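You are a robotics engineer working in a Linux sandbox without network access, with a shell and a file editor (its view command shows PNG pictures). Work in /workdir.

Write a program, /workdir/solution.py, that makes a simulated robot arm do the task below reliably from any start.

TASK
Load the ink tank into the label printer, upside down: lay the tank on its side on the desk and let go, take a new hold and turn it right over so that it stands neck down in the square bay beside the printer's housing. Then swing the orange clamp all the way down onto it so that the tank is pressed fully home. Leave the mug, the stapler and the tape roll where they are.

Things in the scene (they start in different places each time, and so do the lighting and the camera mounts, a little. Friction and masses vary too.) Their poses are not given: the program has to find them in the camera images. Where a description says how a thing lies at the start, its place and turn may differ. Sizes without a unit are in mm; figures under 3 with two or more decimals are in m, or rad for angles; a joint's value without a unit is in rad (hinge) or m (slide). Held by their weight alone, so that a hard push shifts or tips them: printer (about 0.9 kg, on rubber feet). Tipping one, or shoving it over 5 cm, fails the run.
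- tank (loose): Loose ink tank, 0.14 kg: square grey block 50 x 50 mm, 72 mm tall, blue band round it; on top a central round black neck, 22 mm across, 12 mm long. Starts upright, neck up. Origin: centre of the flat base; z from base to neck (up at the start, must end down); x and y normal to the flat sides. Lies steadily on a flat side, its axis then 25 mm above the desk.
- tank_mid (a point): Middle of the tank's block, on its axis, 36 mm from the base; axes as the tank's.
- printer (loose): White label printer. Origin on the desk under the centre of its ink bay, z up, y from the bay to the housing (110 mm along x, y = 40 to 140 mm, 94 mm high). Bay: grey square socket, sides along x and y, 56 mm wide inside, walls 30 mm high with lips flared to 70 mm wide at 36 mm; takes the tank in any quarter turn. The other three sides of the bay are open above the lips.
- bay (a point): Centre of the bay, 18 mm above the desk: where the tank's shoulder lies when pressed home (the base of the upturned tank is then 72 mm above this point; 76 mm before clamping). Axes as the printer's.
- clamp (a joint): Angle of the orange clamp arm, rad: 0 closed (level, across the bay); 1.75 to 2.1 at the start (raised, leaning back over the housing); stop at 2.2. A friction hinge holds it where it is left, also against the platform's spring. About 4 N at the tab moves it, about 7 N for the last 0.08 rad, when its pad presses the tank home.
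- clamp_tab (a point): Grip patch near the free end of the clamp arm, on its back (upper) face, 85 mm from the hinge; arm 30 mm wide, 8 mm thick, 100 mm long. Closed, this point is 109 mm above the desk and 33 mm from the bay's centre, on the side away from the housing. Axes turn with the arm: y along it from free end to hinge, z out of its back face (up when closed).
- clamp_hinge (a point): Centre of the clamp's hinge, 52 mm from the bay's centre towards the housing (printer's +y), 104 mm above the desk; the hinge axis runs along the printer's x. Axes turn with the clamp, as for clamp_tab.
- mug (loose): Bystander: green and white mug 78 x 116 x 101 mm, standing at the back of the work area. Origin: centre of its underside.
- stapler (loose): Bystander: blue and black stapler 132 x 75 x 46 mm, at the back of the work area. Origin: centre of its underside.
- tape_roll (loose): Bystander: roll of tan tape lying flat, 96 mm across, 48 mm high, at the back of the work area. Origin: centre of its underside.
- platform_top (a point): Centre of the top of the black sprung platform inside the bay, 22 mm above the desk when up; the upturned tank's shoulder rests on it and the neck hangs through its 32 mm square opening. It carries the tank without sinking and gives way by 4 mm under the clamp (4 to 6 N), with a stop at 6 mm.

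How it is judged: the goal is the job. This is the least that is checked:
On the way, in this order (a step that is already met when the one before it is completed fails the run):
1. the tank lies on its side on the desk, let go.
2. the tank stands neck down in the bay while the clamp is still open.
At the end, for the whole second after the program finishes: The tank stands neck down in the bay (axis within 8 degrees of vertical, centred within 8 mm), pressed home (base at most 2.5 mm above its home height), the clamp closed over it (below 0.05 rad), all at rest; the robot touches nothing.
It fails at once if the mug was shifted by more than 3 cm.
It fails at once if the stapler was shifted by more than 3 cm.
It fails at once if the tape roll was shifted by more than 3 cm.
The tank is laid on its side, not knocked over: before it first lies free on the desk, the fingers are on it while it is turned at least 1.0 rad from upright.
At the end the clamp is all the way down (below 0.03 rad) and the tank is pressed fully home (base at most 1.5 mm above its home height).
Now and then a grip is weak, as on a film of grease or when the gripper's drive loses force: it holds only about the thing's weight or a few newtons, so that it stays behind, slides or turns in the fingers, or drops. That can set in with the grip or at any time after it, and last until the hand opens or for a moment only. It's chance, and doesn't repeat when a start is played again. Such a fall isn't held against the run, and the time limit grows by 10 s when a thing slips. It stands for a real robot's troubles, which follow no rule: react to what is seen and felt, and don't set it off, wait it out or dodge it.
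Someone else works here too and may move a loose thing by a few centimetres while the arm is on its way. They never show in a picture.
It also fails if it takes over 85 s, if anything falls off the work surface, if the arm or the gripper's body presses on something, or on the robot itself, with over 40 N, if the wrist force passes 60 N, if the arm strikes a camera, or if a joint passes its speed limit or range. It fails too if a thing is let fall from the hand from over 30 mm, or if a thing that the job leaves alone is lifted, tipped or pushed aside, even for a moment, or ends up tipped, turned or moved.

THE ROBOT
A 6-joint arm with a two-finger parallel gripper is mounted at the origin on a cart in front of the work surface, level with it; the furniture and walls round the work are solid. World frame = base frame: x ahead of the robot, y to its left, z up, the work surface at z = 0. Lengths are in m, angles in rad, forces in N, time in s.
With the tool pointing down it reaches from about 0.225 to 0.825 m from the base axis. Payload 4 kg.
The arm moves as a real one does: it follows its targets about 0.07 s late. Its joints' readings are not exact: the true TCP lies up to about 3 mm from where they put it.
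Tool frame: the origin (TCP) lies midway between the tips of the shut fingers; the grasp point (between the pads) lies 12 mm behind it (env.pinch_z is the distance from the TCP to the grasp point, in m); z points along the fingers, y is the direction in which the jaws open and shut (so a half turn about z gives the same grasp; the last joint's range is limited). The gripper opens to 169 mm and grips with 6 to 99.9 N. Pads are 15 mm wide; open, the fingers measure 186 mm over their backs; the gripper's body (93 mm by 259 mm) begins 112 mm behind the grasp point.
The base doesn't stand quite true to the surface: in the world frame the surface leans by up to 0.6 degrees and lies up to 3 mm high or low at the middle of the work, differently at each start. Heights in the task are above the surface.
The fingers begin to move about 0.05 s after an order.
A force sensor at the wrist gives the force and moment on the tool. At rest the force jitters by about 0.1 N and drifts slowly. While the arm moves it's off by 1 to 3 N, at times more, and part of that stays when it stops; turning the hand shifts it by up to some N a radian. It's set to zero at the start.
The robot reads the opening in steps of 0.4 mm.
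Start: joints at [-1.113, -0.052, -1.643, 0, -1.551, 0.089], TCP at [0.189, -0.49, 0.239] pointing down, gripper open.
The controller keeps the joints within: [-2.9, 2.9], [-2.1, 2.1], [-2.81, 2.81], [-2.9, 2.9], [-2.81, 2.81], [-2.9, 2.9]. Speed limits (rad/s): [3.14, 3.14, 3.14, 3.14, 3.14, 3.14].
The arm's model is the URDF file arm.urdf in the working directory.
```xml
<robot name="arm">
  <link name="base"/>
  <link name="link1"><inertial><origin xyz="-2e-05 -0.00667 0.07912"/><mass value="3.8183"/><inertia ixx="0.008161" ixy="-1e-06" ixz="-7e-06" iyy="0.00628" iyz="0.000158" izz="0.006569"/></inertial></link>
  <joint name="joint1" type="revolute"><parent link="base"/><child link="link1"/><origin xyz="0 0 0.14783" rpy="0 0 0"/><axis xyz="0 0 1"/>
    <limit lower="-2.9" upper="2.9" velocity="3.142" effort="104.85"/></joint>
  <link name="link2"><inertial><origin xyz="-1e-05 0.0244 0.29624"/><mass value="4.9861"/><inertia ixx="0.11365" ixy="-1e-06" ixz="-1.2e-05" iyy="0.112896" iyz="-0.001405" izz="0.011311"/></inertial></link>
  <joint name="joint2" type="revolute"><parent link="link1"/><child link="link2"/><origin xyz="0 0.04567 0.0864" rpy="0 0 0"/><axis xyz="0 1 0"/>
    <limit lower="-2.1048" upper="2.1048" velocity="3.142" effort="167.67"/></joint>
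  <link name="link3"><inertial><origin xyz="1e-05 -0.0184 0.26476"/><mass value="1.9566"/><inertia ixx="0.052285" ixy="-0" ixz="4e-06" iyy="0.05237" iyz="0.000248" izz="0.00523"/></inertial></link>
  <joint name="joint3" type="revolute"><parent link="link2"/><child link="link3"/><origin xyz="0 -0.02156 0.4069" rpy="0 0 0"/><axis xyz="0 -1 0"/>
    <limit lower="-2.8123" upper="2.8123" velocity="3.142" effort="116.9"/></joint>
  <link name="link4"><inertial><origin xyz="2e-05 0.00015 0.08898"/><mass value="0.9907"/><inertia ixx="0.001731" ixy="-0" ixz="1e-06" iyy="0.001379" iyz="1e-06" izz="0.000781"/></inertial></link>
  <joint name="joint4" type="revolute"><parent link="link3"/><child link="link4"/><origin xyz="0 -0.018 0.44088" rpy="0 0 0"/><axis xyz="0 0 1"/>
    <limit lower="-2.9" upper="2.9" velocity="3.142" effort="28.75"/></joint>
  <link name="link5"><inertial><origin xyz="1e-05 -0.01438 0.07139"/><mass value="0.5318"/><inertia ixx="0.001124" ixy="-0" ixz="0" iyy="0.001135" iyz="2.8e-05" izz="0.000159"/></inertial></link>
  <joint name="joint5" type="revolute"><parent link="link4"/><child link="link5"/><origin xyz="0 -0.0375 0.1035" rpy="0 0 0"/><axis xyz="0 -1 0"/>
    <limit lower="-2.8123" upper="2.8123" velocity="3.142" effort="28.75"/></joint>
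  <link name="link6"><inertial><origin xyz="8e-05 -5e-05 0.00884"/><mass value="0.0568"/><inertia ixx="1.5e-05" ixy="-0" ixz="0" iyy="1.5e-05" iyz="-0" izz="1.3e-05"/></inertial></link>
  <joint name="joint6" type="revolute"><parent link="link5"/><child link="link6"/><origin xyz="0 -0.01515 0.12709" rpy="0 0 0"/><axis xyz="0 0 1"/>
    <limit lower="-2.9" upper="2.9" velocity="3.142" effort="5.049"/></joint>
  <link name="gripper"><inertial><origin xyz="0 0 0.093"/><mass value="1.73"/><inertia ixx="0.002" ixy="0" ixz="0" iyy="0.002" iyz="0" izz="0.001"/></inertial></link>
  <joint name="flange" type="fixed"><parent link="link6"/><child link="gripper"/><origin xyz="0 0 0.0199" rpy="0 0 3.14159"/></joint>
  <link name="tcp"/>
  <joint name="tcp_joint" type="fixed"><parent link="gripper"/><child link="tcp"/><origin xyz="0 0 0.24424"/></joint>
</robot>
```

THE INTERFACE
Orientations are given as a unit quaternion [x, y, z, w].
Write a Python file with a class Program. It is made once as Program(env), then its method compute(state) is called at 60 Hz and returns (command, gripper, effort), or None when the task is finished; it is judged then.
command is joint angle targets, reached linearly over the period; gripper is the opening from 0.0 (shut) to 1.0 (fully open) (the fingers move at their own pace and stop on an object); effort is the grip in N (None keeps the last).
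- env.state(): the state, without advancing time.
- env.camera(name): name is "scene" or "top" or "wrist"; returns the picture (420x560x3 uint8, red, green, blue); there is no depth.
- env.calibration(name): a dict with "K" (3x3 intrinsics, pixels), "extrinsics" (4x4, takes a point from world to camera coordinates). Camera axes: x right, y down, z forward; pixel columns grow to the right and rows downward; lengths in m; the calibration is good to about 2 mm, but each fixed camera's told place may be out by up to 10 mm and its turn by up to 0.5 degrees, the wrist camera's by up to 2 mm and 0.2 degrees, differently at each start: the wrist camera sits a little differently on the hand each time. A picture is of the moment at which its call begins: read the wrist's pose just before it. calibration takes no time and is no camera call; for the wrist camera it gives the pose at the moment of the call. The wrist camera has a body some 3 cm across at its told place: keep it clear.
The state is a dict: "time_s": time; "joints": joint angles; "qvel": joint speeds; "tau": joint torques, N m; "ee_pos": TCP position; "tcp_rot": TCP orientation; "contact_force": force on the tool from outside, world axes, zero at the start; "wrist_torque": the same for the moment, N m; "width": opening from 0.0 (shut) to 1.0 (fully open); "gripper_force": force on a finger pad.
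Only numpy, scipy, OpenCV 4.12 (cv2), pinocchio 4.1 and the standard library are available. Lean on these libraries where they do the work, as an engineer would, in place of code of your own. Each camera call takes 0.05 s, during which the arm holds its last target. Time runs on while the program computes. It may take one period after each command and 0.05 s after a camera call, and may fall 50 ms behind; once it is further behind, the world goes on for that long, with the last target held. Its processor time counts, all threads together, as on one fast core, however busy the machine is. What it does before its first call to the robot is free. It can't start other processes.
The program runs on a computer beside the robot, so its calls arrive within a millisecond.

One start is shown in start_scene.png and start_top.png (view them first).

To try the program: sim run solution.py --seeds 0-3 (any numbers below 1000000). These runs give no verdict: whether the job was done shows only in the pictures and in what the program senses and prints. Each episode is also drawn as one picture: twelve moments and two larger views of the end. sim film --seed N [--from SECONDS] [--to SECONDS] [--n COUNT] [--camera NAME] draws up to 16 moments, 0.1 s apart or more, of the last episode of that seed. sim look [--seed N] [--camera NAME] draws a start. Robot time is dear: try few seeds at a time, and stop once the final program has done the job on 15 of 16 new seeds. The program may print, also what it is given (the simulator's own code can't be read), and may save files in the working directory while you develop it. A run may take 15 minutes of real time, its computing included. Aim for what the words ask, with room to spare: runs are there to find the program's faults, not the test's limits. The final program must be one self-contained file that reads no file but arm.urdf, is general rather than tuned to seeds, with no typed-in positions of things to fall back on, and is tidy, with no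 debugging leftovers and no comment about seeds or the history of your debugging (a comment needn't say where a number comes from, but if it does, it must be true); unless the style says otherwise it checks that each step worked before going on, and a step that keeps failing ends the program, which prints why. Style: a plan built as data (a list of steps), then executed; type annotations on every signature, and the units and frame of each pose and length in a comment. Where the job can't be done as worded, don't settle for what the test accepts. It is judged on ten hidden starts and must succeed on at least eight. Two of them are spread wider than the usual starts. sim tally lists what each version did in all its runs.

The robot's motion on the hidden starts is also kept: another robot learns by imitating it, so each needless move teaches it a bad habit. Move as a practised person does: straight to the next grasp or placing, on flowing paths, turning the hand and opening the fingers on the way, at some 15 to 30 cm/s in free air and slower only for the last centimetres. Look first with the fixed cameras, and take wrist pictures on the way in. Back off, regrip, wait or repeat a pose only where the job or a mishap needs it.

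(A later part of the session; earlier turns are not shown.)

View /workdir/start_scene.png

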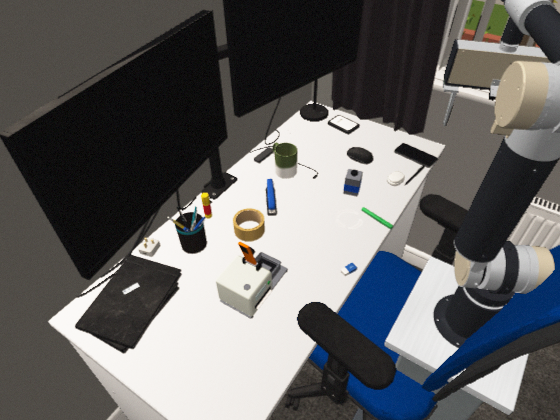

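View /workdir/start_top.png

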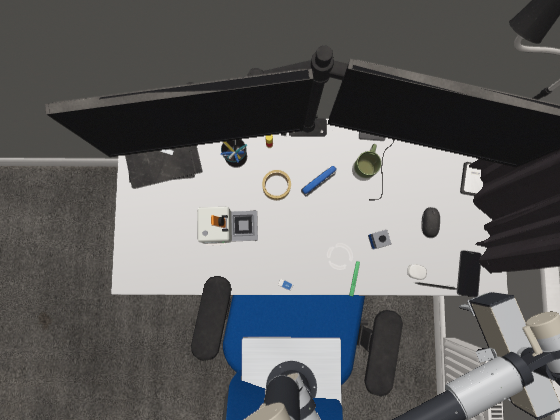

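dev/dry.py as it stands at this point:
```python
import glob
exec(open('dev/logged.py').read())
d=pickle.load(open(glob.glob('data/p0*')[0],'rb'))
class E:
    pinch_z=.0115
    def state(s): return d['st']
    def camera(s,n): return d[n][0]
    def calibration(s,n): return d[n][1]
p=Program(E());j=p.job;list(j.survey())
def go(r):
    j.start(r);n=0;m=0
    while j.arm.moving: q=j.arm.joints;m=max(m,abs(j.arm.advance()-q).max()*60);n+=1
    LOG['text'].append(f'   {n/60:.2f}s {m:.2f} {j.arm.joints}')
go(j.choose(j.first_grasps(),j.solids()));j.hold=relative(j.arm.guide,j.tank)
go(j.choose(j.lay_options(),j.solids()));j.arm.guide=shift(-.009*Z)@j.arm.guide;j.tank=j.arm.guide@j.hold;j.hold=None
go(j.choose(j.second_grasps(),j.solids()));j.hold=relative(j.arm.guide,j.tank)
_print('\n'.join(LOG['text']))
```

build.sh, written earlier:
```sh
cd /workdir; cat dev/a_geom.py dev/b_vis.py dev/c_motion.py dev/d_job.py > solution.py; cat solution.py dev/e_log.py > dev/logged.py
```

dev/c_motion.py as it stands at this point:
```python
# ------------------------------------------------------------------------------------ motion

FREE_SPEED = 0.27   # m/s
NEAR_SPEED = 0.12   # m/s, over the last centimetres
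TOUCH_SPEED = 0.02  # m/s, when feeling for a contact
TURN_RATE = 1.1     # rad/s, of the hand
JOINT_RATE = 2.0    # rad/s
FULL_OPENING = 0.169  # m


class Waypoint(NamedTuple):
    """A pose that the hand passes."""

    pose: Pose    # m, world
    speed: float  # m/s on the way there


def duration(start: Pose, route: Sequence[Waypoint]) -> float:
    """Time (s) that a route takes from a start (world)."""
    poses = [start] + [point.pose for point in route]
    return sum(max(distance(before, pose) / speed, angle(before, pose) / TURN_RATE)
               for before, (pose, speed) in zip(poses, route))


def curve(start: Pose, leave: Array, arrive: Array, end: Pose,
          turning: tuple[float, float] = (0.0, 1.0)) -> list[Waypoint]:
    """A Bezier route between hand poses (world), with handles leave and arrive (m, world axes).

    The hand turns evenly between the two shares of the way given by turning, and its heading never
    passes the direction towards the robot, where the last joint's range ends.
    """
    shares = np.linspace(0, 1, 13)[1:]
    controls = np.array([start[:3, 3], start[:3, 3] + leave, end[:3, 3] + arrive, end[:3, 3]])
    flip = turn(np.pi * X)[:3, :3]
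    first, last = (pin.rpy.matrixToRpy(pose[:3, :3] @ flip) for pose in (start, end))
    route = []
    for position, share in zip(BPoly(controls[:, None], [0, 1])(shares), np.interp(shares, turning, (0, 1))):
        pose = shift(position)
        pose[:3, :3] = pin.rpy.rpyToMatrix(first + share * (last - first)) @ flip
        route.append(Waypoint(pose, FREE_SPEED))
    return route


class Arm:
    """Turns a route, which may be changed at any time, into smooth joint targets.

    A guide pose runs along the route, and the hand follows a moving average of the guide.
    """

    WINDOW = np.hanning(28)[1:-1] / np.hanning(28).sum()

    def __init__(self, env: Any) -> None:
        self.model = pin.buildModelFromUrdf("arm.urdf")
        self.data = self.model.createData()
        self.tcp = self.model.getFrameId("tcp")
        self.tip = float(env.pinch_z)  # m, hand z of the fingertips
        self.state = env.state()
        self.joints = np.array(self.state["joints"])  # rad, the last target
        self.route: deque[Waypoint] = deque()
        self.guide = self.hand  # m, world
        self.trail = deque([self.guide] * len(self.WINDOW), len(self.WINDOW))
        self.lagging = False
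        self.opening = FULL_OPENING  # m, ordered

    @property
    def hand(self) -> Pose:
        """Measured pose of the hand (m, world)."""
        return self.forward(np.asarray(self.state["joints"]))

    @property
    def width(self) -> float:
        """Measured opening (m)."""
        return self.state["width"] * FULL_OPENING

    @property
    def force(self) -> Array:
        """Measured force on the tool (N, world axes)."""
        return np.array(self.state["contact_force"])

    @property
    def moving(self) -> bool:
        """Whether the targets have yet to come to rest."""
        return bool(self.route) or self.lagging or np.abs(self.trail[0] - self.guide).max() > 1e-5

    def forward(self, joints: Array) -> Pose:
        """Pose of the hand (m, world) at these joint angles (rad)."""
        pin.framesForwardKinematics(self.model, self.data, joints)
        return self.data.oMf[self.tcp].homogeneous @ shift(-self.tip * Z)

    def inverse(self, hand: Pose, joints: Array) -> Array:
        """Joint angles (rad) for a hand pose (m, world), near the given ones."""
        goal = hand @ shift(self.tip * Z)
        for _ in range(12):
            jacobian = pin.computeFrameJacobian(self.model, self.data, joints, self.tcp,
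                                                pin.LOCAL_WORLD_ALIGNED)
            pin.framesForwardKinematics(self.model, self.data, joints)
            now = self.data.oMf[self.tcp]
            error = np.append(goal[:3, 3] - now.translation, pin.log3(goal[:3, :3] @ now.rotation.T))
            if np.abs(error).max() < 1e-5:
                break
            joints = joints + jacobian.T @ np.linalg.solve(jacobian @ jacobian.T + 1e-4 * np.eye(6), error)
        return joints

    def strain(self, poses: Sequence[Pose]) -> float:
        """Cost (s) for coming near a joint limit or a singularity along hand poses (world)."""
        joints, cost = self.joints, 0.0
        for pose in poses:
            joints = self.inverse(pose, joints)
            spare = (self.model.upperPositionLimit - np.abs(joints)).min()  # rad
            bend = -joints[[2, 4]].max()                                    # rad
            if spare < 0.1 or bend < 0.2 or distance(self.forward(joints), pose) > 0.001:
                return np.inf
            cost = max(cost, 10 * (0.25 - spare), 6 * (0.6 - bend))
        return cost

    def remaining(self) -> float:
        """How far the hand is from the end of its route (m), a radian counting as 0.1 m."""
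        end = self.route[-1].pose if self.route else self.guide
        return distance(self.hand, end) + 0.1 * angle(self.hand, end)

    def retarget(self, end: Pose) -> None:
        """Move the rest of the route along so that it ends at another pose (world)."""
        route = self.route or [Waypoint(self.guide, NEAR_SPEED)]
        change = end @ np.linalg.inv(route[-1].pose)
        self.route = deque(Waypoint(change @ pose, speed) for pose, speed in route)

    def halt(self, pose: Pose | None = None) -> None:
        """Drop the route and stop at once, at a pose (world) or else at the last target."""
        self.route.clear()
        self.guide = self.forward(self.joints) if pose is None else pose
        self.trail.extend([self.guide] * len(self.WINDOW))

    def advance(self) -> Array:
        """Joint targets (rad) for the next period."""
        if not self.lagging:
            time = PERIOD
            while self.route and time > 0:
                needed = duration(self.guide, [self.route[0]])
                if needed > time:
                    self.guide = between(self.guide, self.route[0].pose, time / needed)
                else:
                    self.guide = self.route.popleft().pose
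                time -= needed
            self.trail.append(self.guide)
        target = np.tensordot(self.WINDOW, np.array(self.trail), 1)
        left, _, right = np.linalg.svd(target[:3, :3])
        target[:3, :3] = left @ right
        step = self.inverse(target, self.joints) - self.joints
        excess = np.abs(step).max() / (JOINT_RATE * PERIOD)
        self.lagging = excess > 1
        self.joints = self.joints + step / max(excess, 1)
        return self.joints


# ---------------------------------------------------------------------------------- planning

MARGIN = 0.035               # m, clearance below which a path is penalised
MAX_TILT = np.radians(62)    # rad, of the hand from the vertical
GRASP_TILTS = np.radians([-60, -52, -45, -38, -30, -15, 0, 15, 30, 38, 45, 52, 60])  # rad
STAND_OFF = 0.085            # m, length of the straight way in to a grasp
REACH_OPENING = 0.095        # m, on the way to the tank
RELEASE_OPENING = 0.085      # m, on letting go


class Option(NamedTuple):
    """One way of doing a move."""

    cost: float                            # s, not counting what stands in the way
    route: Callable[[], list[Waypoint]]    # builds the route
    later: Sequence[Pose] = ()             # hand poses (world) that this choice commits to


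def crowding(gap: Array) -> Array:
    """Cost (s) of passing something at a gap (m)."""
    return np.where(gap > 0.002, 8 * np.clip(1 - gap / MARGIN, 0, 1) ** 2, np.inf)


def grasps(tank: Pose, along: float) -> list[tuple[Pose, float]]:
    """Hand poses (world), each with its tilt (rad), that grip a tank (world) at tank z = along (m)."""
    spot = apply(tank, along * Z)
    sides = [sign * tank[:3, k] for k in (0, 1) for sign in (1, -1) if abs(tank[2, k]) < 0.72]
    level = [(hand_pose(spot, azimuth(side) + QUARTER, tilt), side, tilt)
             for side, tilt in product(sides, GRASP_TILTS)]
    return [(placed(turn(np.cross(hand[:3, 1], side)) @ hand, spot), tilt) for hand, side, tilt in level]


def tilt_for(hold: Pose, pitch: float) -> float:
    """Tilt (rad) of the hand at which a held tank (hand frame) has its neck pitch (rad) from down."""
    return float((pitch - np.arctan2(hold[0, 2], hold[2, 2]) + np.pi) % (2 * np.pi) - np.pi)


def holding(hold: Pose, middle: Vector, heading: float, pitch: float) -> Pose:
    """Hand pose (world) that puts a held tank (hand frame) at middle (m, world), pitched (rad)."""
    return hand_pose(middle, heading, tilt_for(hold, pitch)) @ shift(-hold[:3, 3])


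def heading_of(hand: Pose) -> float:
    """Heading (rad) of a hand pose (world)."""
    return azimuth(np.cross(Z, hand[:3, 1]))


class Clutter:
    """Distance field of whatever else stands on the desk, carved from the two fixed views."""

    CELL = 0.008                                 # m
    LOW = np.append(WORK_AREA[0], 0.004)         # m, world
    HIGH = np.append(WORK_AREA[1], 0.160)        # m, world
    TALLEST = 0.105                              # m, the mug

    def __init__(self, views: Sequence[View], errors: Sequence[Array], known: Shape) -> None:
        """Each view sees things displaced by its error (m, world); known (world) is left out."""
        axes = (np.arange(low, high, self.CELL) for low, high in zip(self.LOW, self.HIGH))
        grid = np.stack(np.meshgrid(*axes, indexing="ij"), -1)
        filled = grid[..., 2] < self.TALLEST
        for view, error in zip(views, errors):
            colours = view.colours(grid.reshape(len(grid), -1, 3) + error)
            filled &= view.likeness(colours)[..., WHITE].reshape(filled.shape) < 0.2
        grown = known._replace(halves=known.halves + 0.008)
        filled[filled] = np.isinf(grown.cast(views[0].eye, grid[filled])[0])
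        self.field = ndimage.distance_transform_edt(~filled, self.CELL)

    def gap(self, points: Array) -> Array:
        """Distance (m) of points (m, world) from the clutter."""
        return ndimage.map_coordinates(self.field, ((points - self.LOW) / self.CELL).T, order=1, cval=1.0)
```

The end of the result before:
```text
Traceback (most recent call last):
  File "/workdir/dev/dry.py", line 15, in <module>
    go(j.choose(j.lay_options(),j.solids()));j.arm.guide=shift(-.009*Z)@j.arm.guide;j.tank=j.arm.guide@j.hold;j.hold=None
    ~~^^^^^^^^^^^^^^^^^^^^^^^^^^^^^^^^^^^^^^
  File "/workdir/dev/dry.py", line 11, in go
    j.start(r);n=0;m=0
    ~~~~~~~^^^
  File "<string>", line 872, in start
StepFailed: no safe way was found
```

```bash
cd /workdir; sed -i 's/^def go(r):/def go(r):\n    if not r: _print("\\n".join(LOG["text"]));o=j.lay_options();_print(len(o),o[:1]);cv2.imwrite("pics\/m.png",cv2.resize(((j.clutter.field==0)*np.arange(1,21)*18).max(2)[::-1,::-1].astype("uint8"),None,fx=8,fy=8,interpolation=0))/' dev/dry.py; OMP_NUM_THREADS=1 python dev/dry.py
```

View /workdir/pics/m.png

```text
  0.00 track 35ms printer 0.87 [533.9 102.2   0. ] rpy[  0.   0. -15.] d=[-1.2 -0.9  0. ]
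  0.00 find_tank 103ms 0.88 [ 562.8 -241.8   36. ] rpy[ 0.   0.  -2.9]
  0.00 track 56ms printer 0.83 [519.8  98.3   0. ] rpy[  0.    0.  -14.5] d=[-14.1  -3.9   0. ]
  0.00 track 8ms tank 0.88 [ 547.8 -241.5   36. ] rpy[ 0.   0.  -0.9] d=[-15.    0.4  -0. ]
  0.00 see_clamp 23ms [0.82] 2.006
  0.00 choose 15ms [ 555. -242.   36.] head -3 tilt 30 lean 0 gaps clutter 0.029 furn 0.072 prn 0.196
   2.82s 1.19 [-0.4652 -0.0976 -2.1627  0.3536 -0.6201 -0.6557]
  0.00 choose 93ms none
480 [Option(cost=np.float64(1.5924307489412652), route=functools.partial(<function curve at 0x7fac5e0d63e0>, array([[ 0.8649, -0.0509,  0.4994,  0.5553],
       [-0.0441, -0.9987, -0.0255, -0.2417],
       [ 0.5   ,  0.    , -0.866 ,  0.036 ],
       [ 0.    ,  0.    ,  0.    ,  1.    ]]), array([0.  , 0.  , 0.05]), array([0.  , 0.  , 0.05]), array([[-0.1291, -0.9661,  0.2235,  0.54  ],
       [-0.4831,  0.2581,  0.8367, -0.14  ],
       [-0.866 ,  0.    , -0.5   ,  0.034 ],
       [ 0.    ,  0.    ,  0.    ,  1.    ]]), (0.1, 0.9)), later=[array([[-0.1825, -0.9661, -0.1825,  0.54  ],
       [-0.6831,  0.2581, -0.6831, -0.14  ],
       [ 0.7071,  0.    , -0.7071,  0.034 ],
       [ 0.    ,  0.    ,  0.    ,  1.    ]])])]
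Traceback (most recent call last):
  File "/workdir/dev/dry.py", line 16, in <module>
    go(j.choose(j.lay_options(),j.solids()));j.arm.guide=shift(-.009*Z)@j.arm.guide;j.tank=j.arm.guide@j.hold;j.hold=None
    ~~^^^^^^^^^^^^^^^^^^^^^^^^^^^^^^^^^^^^^^
  File "/workdir/dev/dry.py", line 12, in go
    j.start(r);n=0;m=0
    ~~~~~~~^^^
  File "<string>", line 872, in start
StepFailed: no safe way was found
```

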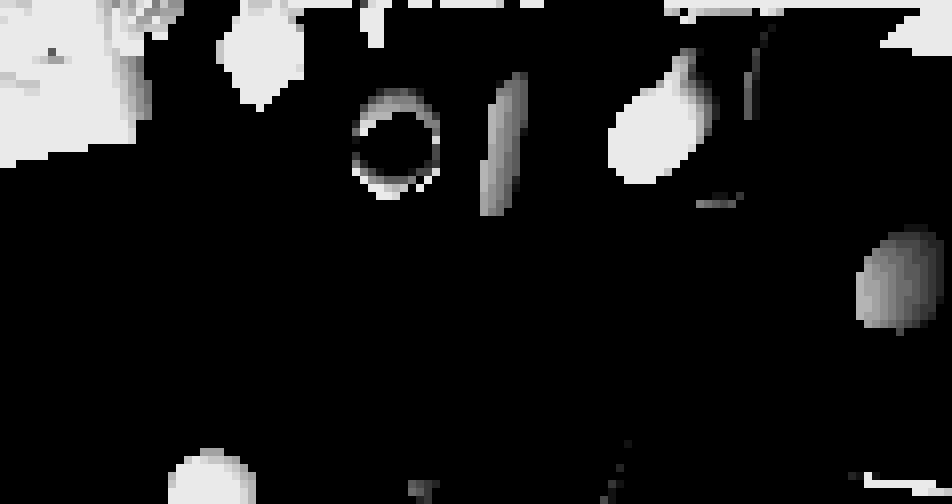

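```bash
cd /workdir; python - <<'E'
c=open('dev/c_motion.py').read()
old=c[c.index("    TALLEST = 0.105"):c.index("        grown = known")]
new='''    FLAT, MEDIUM, TALL = 0.014, 0.054, 0.105     # m, above: pens; the stapler and tape; the green mug

    def __init__(self, views: Sequence[View], errors: Sequence[Array], known: Shape) -> None:
        """Of the top and the scene view, each sees things displaced by its error (m, world).

        What is known (world) is left out.
        """
        axes = (np.arange(low, high, self.CELL) for low, high in zip(self.LOW, self.HIGH))
        grid = np.stack(np.meshgrid(*axes, indexing="ij"), -1)
        above, aside = (view.colours(grid.reshape(len(grid), -1, 3) + error).reshape(grid.shape)
                        for view, error in zip(views, errors))
        red, green, blue = np.moveaxis(above, -1, 0)
        covered = np.minimum(red, blue) < 0.7
        bulky = ndimage.binary_opening(covered, np.ones((3, 3, 1))) | (np.abs(red - blue) > 0.2)
        mug = ndimage.binary_dilation((green > red) & (green > 1.3 * blue), np.ones((3, 3, 1)))
        height = np.where(aside.min(-1) < 0.8, np.select([mug, bulky], [self.TALL, self.MEDIUM]), 0)
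        filled = covered & (grid[..., 2] < np.maximum(height, self.FLAT))
'''
c=c.replace(old,new)
c=c.replace("""        for _ in range(12):""","""        for _ in range(30):""").replace("""            joints = joints + jacobian.T @ np.linalg.solve(jacobian @ jacobian.T + 1e-4 * np.eye(6), error)
""","""            step = jacobian.T @ np.linalg.solve(jacobian @ jacobian.T + 1e-4 * np.eye(6), error)
            joints = joints + step / max(np.abs(step).max() / 0.25, 1)
""")
open('dev/c_motion.py','w').write(c)
E
sed -i 's/^    if not r: .*o\[:1\]);/    /' dev/dry.py; sh dev/build.sh; OMP_NUM_THREADS=1 python dev/dry.py
```

View /workdir/pics/m.png

```text
  0.00 track 31ms printer 0.87 [533.9 102.2   0. ] rpy[  0.   0. -15.] d=[-1.2 -0.9  0. ]
  0.00 find_tank 96ms 0.88 [ 562.8 -241.8   36. ] rpy[ 0.   0.  -2.9]
  0.00 track 56ms printer 0.83 [519.8  98.3   0. ] rpy[  0.    0.  -14.5] d=[-14.1  -3.9   0. ]
  0.00 track 7ms tank 0.88 [ 547.8 -241.5   36. ] rpy[ 0.   0.  -0.9] d=[-15.    0.4  -0. ]
  0.00 see_clamp 21ms [0.82] 2.006
  0.00 choose 16ms [ 555. -242.   36.] head -3 tilt 30 lean 0 gaps clutter 0.045 furn 0.072 prn 0.196
   2.82s 1.19 [-0.4652 -0.0976 -2.1627  0.3536 -0.6201 -0.6557]
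  0.00 choose 12ms [ 480. -140.   34.] head -105 tilt -60 lean 0 gaps clutter 0.036 furn 0.037 prn 0.188
   2.67s 1.97 [-0.8102  0.51   -1.7232  0.8325 -1.6197  0.7389]
  0.00 choose 2ms [ 481. -136.   25.] head -105 tilt 38 lean 0 gaps clutter 0.034 furn 0.132 prn 0.090
   1.98s 1.37 [ 0.2327  0.2379 -1.9816 -0.5931 -1.3248  2.3328]
```

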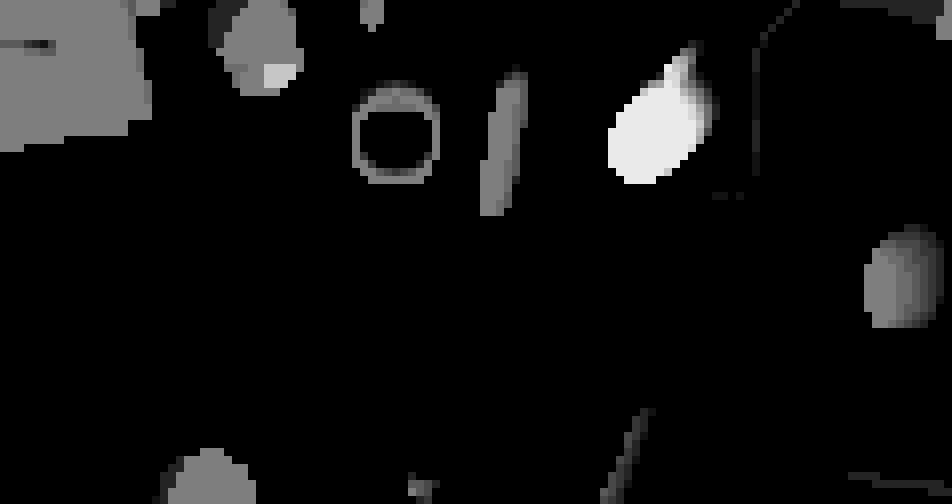

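```bash
cd /workdir; sim run dev/logged.py --seeds 0; cat $(ls -t data/r_*.txt | head -1)
```

```text
seed 0: ran (18.28 s, 1.38 s of it while the program computed)
  peaks (forces smoothed over 0.04 s; joint_speed as a share of its limit): {'wrist_N': 6.69, 'joint_speed': 0.53}
  printed:
     13.22 Could not stand the tank in the bay: the tank is not where it was.
     16.98 Could not take a new hold: its result is not what was wanted.
     16.98 Could not lay the tank on its side: no safe way was found.
     16.98 Could not lay the tank on its side: no safe way was found.
     16.98 Could not lay the tank on its side: no safe way was found.
     16.98 Could not lay the tank on its side: no safe way was found.
     16.98 Giving up: this step has failed 4 times.
    data/r_97241 weak grip None
seed 0 drawn, picture: /workdir/pics/film_3_0.png
1 run
  0.10 track 36ms printer 0.87 [533.9 102.2   0. ] rpy[  0.   0. -15.] d=[-1.4 -1.1  0. ]
  0.26 find_tank 100ms 0.88 [ 562.8 -241.8   36. ] rpy[ 0.   0.  -2.7]
  0.33 track 55ms printer 0.83 [519.7  98.4   0. ] rpy[  0.    0.  -14.5] d=[-14.2  -3.9   0. ]
  0.33 track 5ms tank 0.88 [ 547.9 -241.6   36. ] rpy[ 0.   0.  -0.9] d=[-14.9   0.2   0. ]
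  0.33 see_clamp 20ms [0.82] 2.006
  0.42 choose 16ms [ 555. -242.   36.] head -3 tilt 30 lean -0 gaps clutter 0.045 furn 0.072 prn 0.196
  2.16 track 12ms tank 0.94 [ 555.7 -240.9   31.9] rpy[ 0.   0.  -1.5] d=[ 0.4  0.8 -4.1]
  2.62 track 12ms tank 0.93 [ 556.5 -241.2   31.3] rpy[ 0.   0.  -1.2] d=[ 0.8 -0.2 -0.6]
  3.66 see_hold 4ms [0.89] [1.6 1.9 1. ] g=151.6 F=40.0
  3.66 choose 12ms [ 482. -111.   36.] head -105 tilt -62 lean 0 gaps clutter 0.031 furn 0.061 prn 0.160
  4.04 see_hold 8ms [0.85] [1.6 1.9 1. ] g=151.6 F=40.0
  6.16 see_hold 4ms [0.9] [1.6 1.9 1. ] g=151.6 F=40.0
  6.79 halt 0ms [ 482.5 -110.    29. ] rpy[-180.    61.5 -104.8] F=[ 0.  -0.6  2.3]
  6.99 track 8ms tank 0.90 [ 481.6 -111.2   27.5] rpy[ 60.   89.9 -46.2] d=[ 0.9 -1.8  0.3]
  7.04 track 44ms printer 0.87 [519.9  98.5   0. ] rpy[  0.    0.  -14.8] d=[ 0.9 -4.  -0. ]
  7.04 choose 0ms [ 483. -107.   27.] head -106 tilt 38 lean -0 gaps clutter 0.035 furn 0.120 prn 0.069
  7.44 track 12ms tank 0.95 [ 481.5 -110.    26.7] rpy[ 60.   89.9 -45.7] d=[-0.1  1.2 -0.7]
  8.34 track 12ms tank 0.91 [ 481.6 -114.5   23.3] rpy[ 60.   89.9 -45. ] d=[ 0.1 -4.5 -3.4]
  9.51 see_hold 8ms [0.92] [6.3 1.2 3.5] g=49.2 F=39.9
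  9.51 choose 2ms [528. 103. 101.] head -105 tilt -49 lean 0 gaps clutter 0.061 furn 0.120 prn 0.024
  9.86 see_hold 4ms [0.93] [6.3 1.2 3.5] g=49.2 F=39.9
 10.84 track 32ms printer 0.87 [519.9  98.5   0. ] rpy[  0.    0.  -14.9] d=[ 0.9 -4.  -0. ]
 11.32 see_hold 24ms [0.8, 0.8] [6.3 1.2 3.5] g=49.2 F=39.9
 11.32 track 28ms printer 0.97 [523.9 104.8   2.8] rpy[  0.    0.  -13.6] d=[-2.6  2.5  2.8]
 11.57 see_hold 20ms [0.79, 0.79] [6.3 1.2 3.5] g=49.2 F=39.9
 11.57 track 22ms printer 0.89 [524.2 104.2   3.6] rpy[  0.    0.  -13.5] d=[ 0.3 -0.6  0.7]
 12.66 halt 0ms [525.9 105.8  73.5] rpy[ 179.9   49.3 -103.7] F=[0.3 0.3 2.7]
 13.22 track 20ms tank 0.66 [518.9  88.   66.2] rpy[-180.    -0.1   75.2] d=[ -5.5 -16.7  -0.2]
 13.22 halt 0ms [522.   97.6  87.5] rpy[ 179.6   49.2 -103.9] F=[0.3 0.3 0. ]
 13.22 >>> Could not stand the tank in the bay: the tank is not where it was.
 13.24 choose 1ms [519.  81. 169.] head -104 tilt -15 lean 0 gaps clutter 0.081 furn 0.100 prn 0.042
 14.50 find_tank 172ms 0.68 [527.2 104.5  48.2] rpy[180.   -0.   74.8]
 14.50 track 23ms tank 0.71 [540.7  95.5  61.3] rpy[180.    0.  -14.6] d=[16.5 -8.8 -0.3]
 15.40 find_leaning_tank 698ms 0.81 [521.9 106.3  47.9] rpy[-179.9    0.5  -15.2]
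 15.40 choose 8ms [522. 106.  52.] head -105 tilt -15 lean 1 gaps clutter 0.063 furn 0.054 prn -0.002
 15.40 choose 8ms [522. 106.  52.] head -105 tilt -15 lean 1 gaps clutter 0.063 furn 0.054 prn -0.002
 15.97 track 8ms tank 0.84 [525.  106.6  47.9] rpy[-179.9    0.5  -14.8] d=[ 3.1  0.3 -0. ]
 16.98 see_hold 20ms [0.78, 0.79] [ 2.2  1.1 -6.6] g=13.8 F=41.0
 16.98 halt 0ms [525.3 106.2  51.7] rpy[ 179.4   15.  -105.1] F=[ 0.7 -0.6  1. ]
 16.98 >>> Could not take a new hold: its result is not what was wanted.
 16.98 choose 0ms none
 16.98 halt 0ms [525.3 106.2  51.7] rpy[ 179.4   15.  -105.1] F=[ 0.7 -0.6  1. ]
 16.98 >>> Could not lay the tank on its side: no safe way was found.
 16.98 choose 0ms none
 16.98 halt 0ms [525.3 106.2  51.7] rpy[ 179.4   15.  -105.1] F=[ 0.7 -0.6  1. ]
 16.98 >>> Could not lay the tank on its side: no safe way was found.
 16.98 choose 0ms none
 16.98 halt 0ms [525.3 106.2  51.7] rpy[ 179.4   15.  -105.1] F=[ 0.7 -0.6  1. ]
 16.98 >>> Could not lay the tank on its side: no safe way was found.
 16.98 choose 0ms none
 16.98 halt 0ms [525.3 106.2  51.7] rpy[ 179.4   15.  -105.1] F=[ 0.7 -0.6  1. ]
 16.98 >>> Could not lay the tank on its side: no safe way was found.
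 16.98 >>> Giving up: this step has failed 4 times.
```

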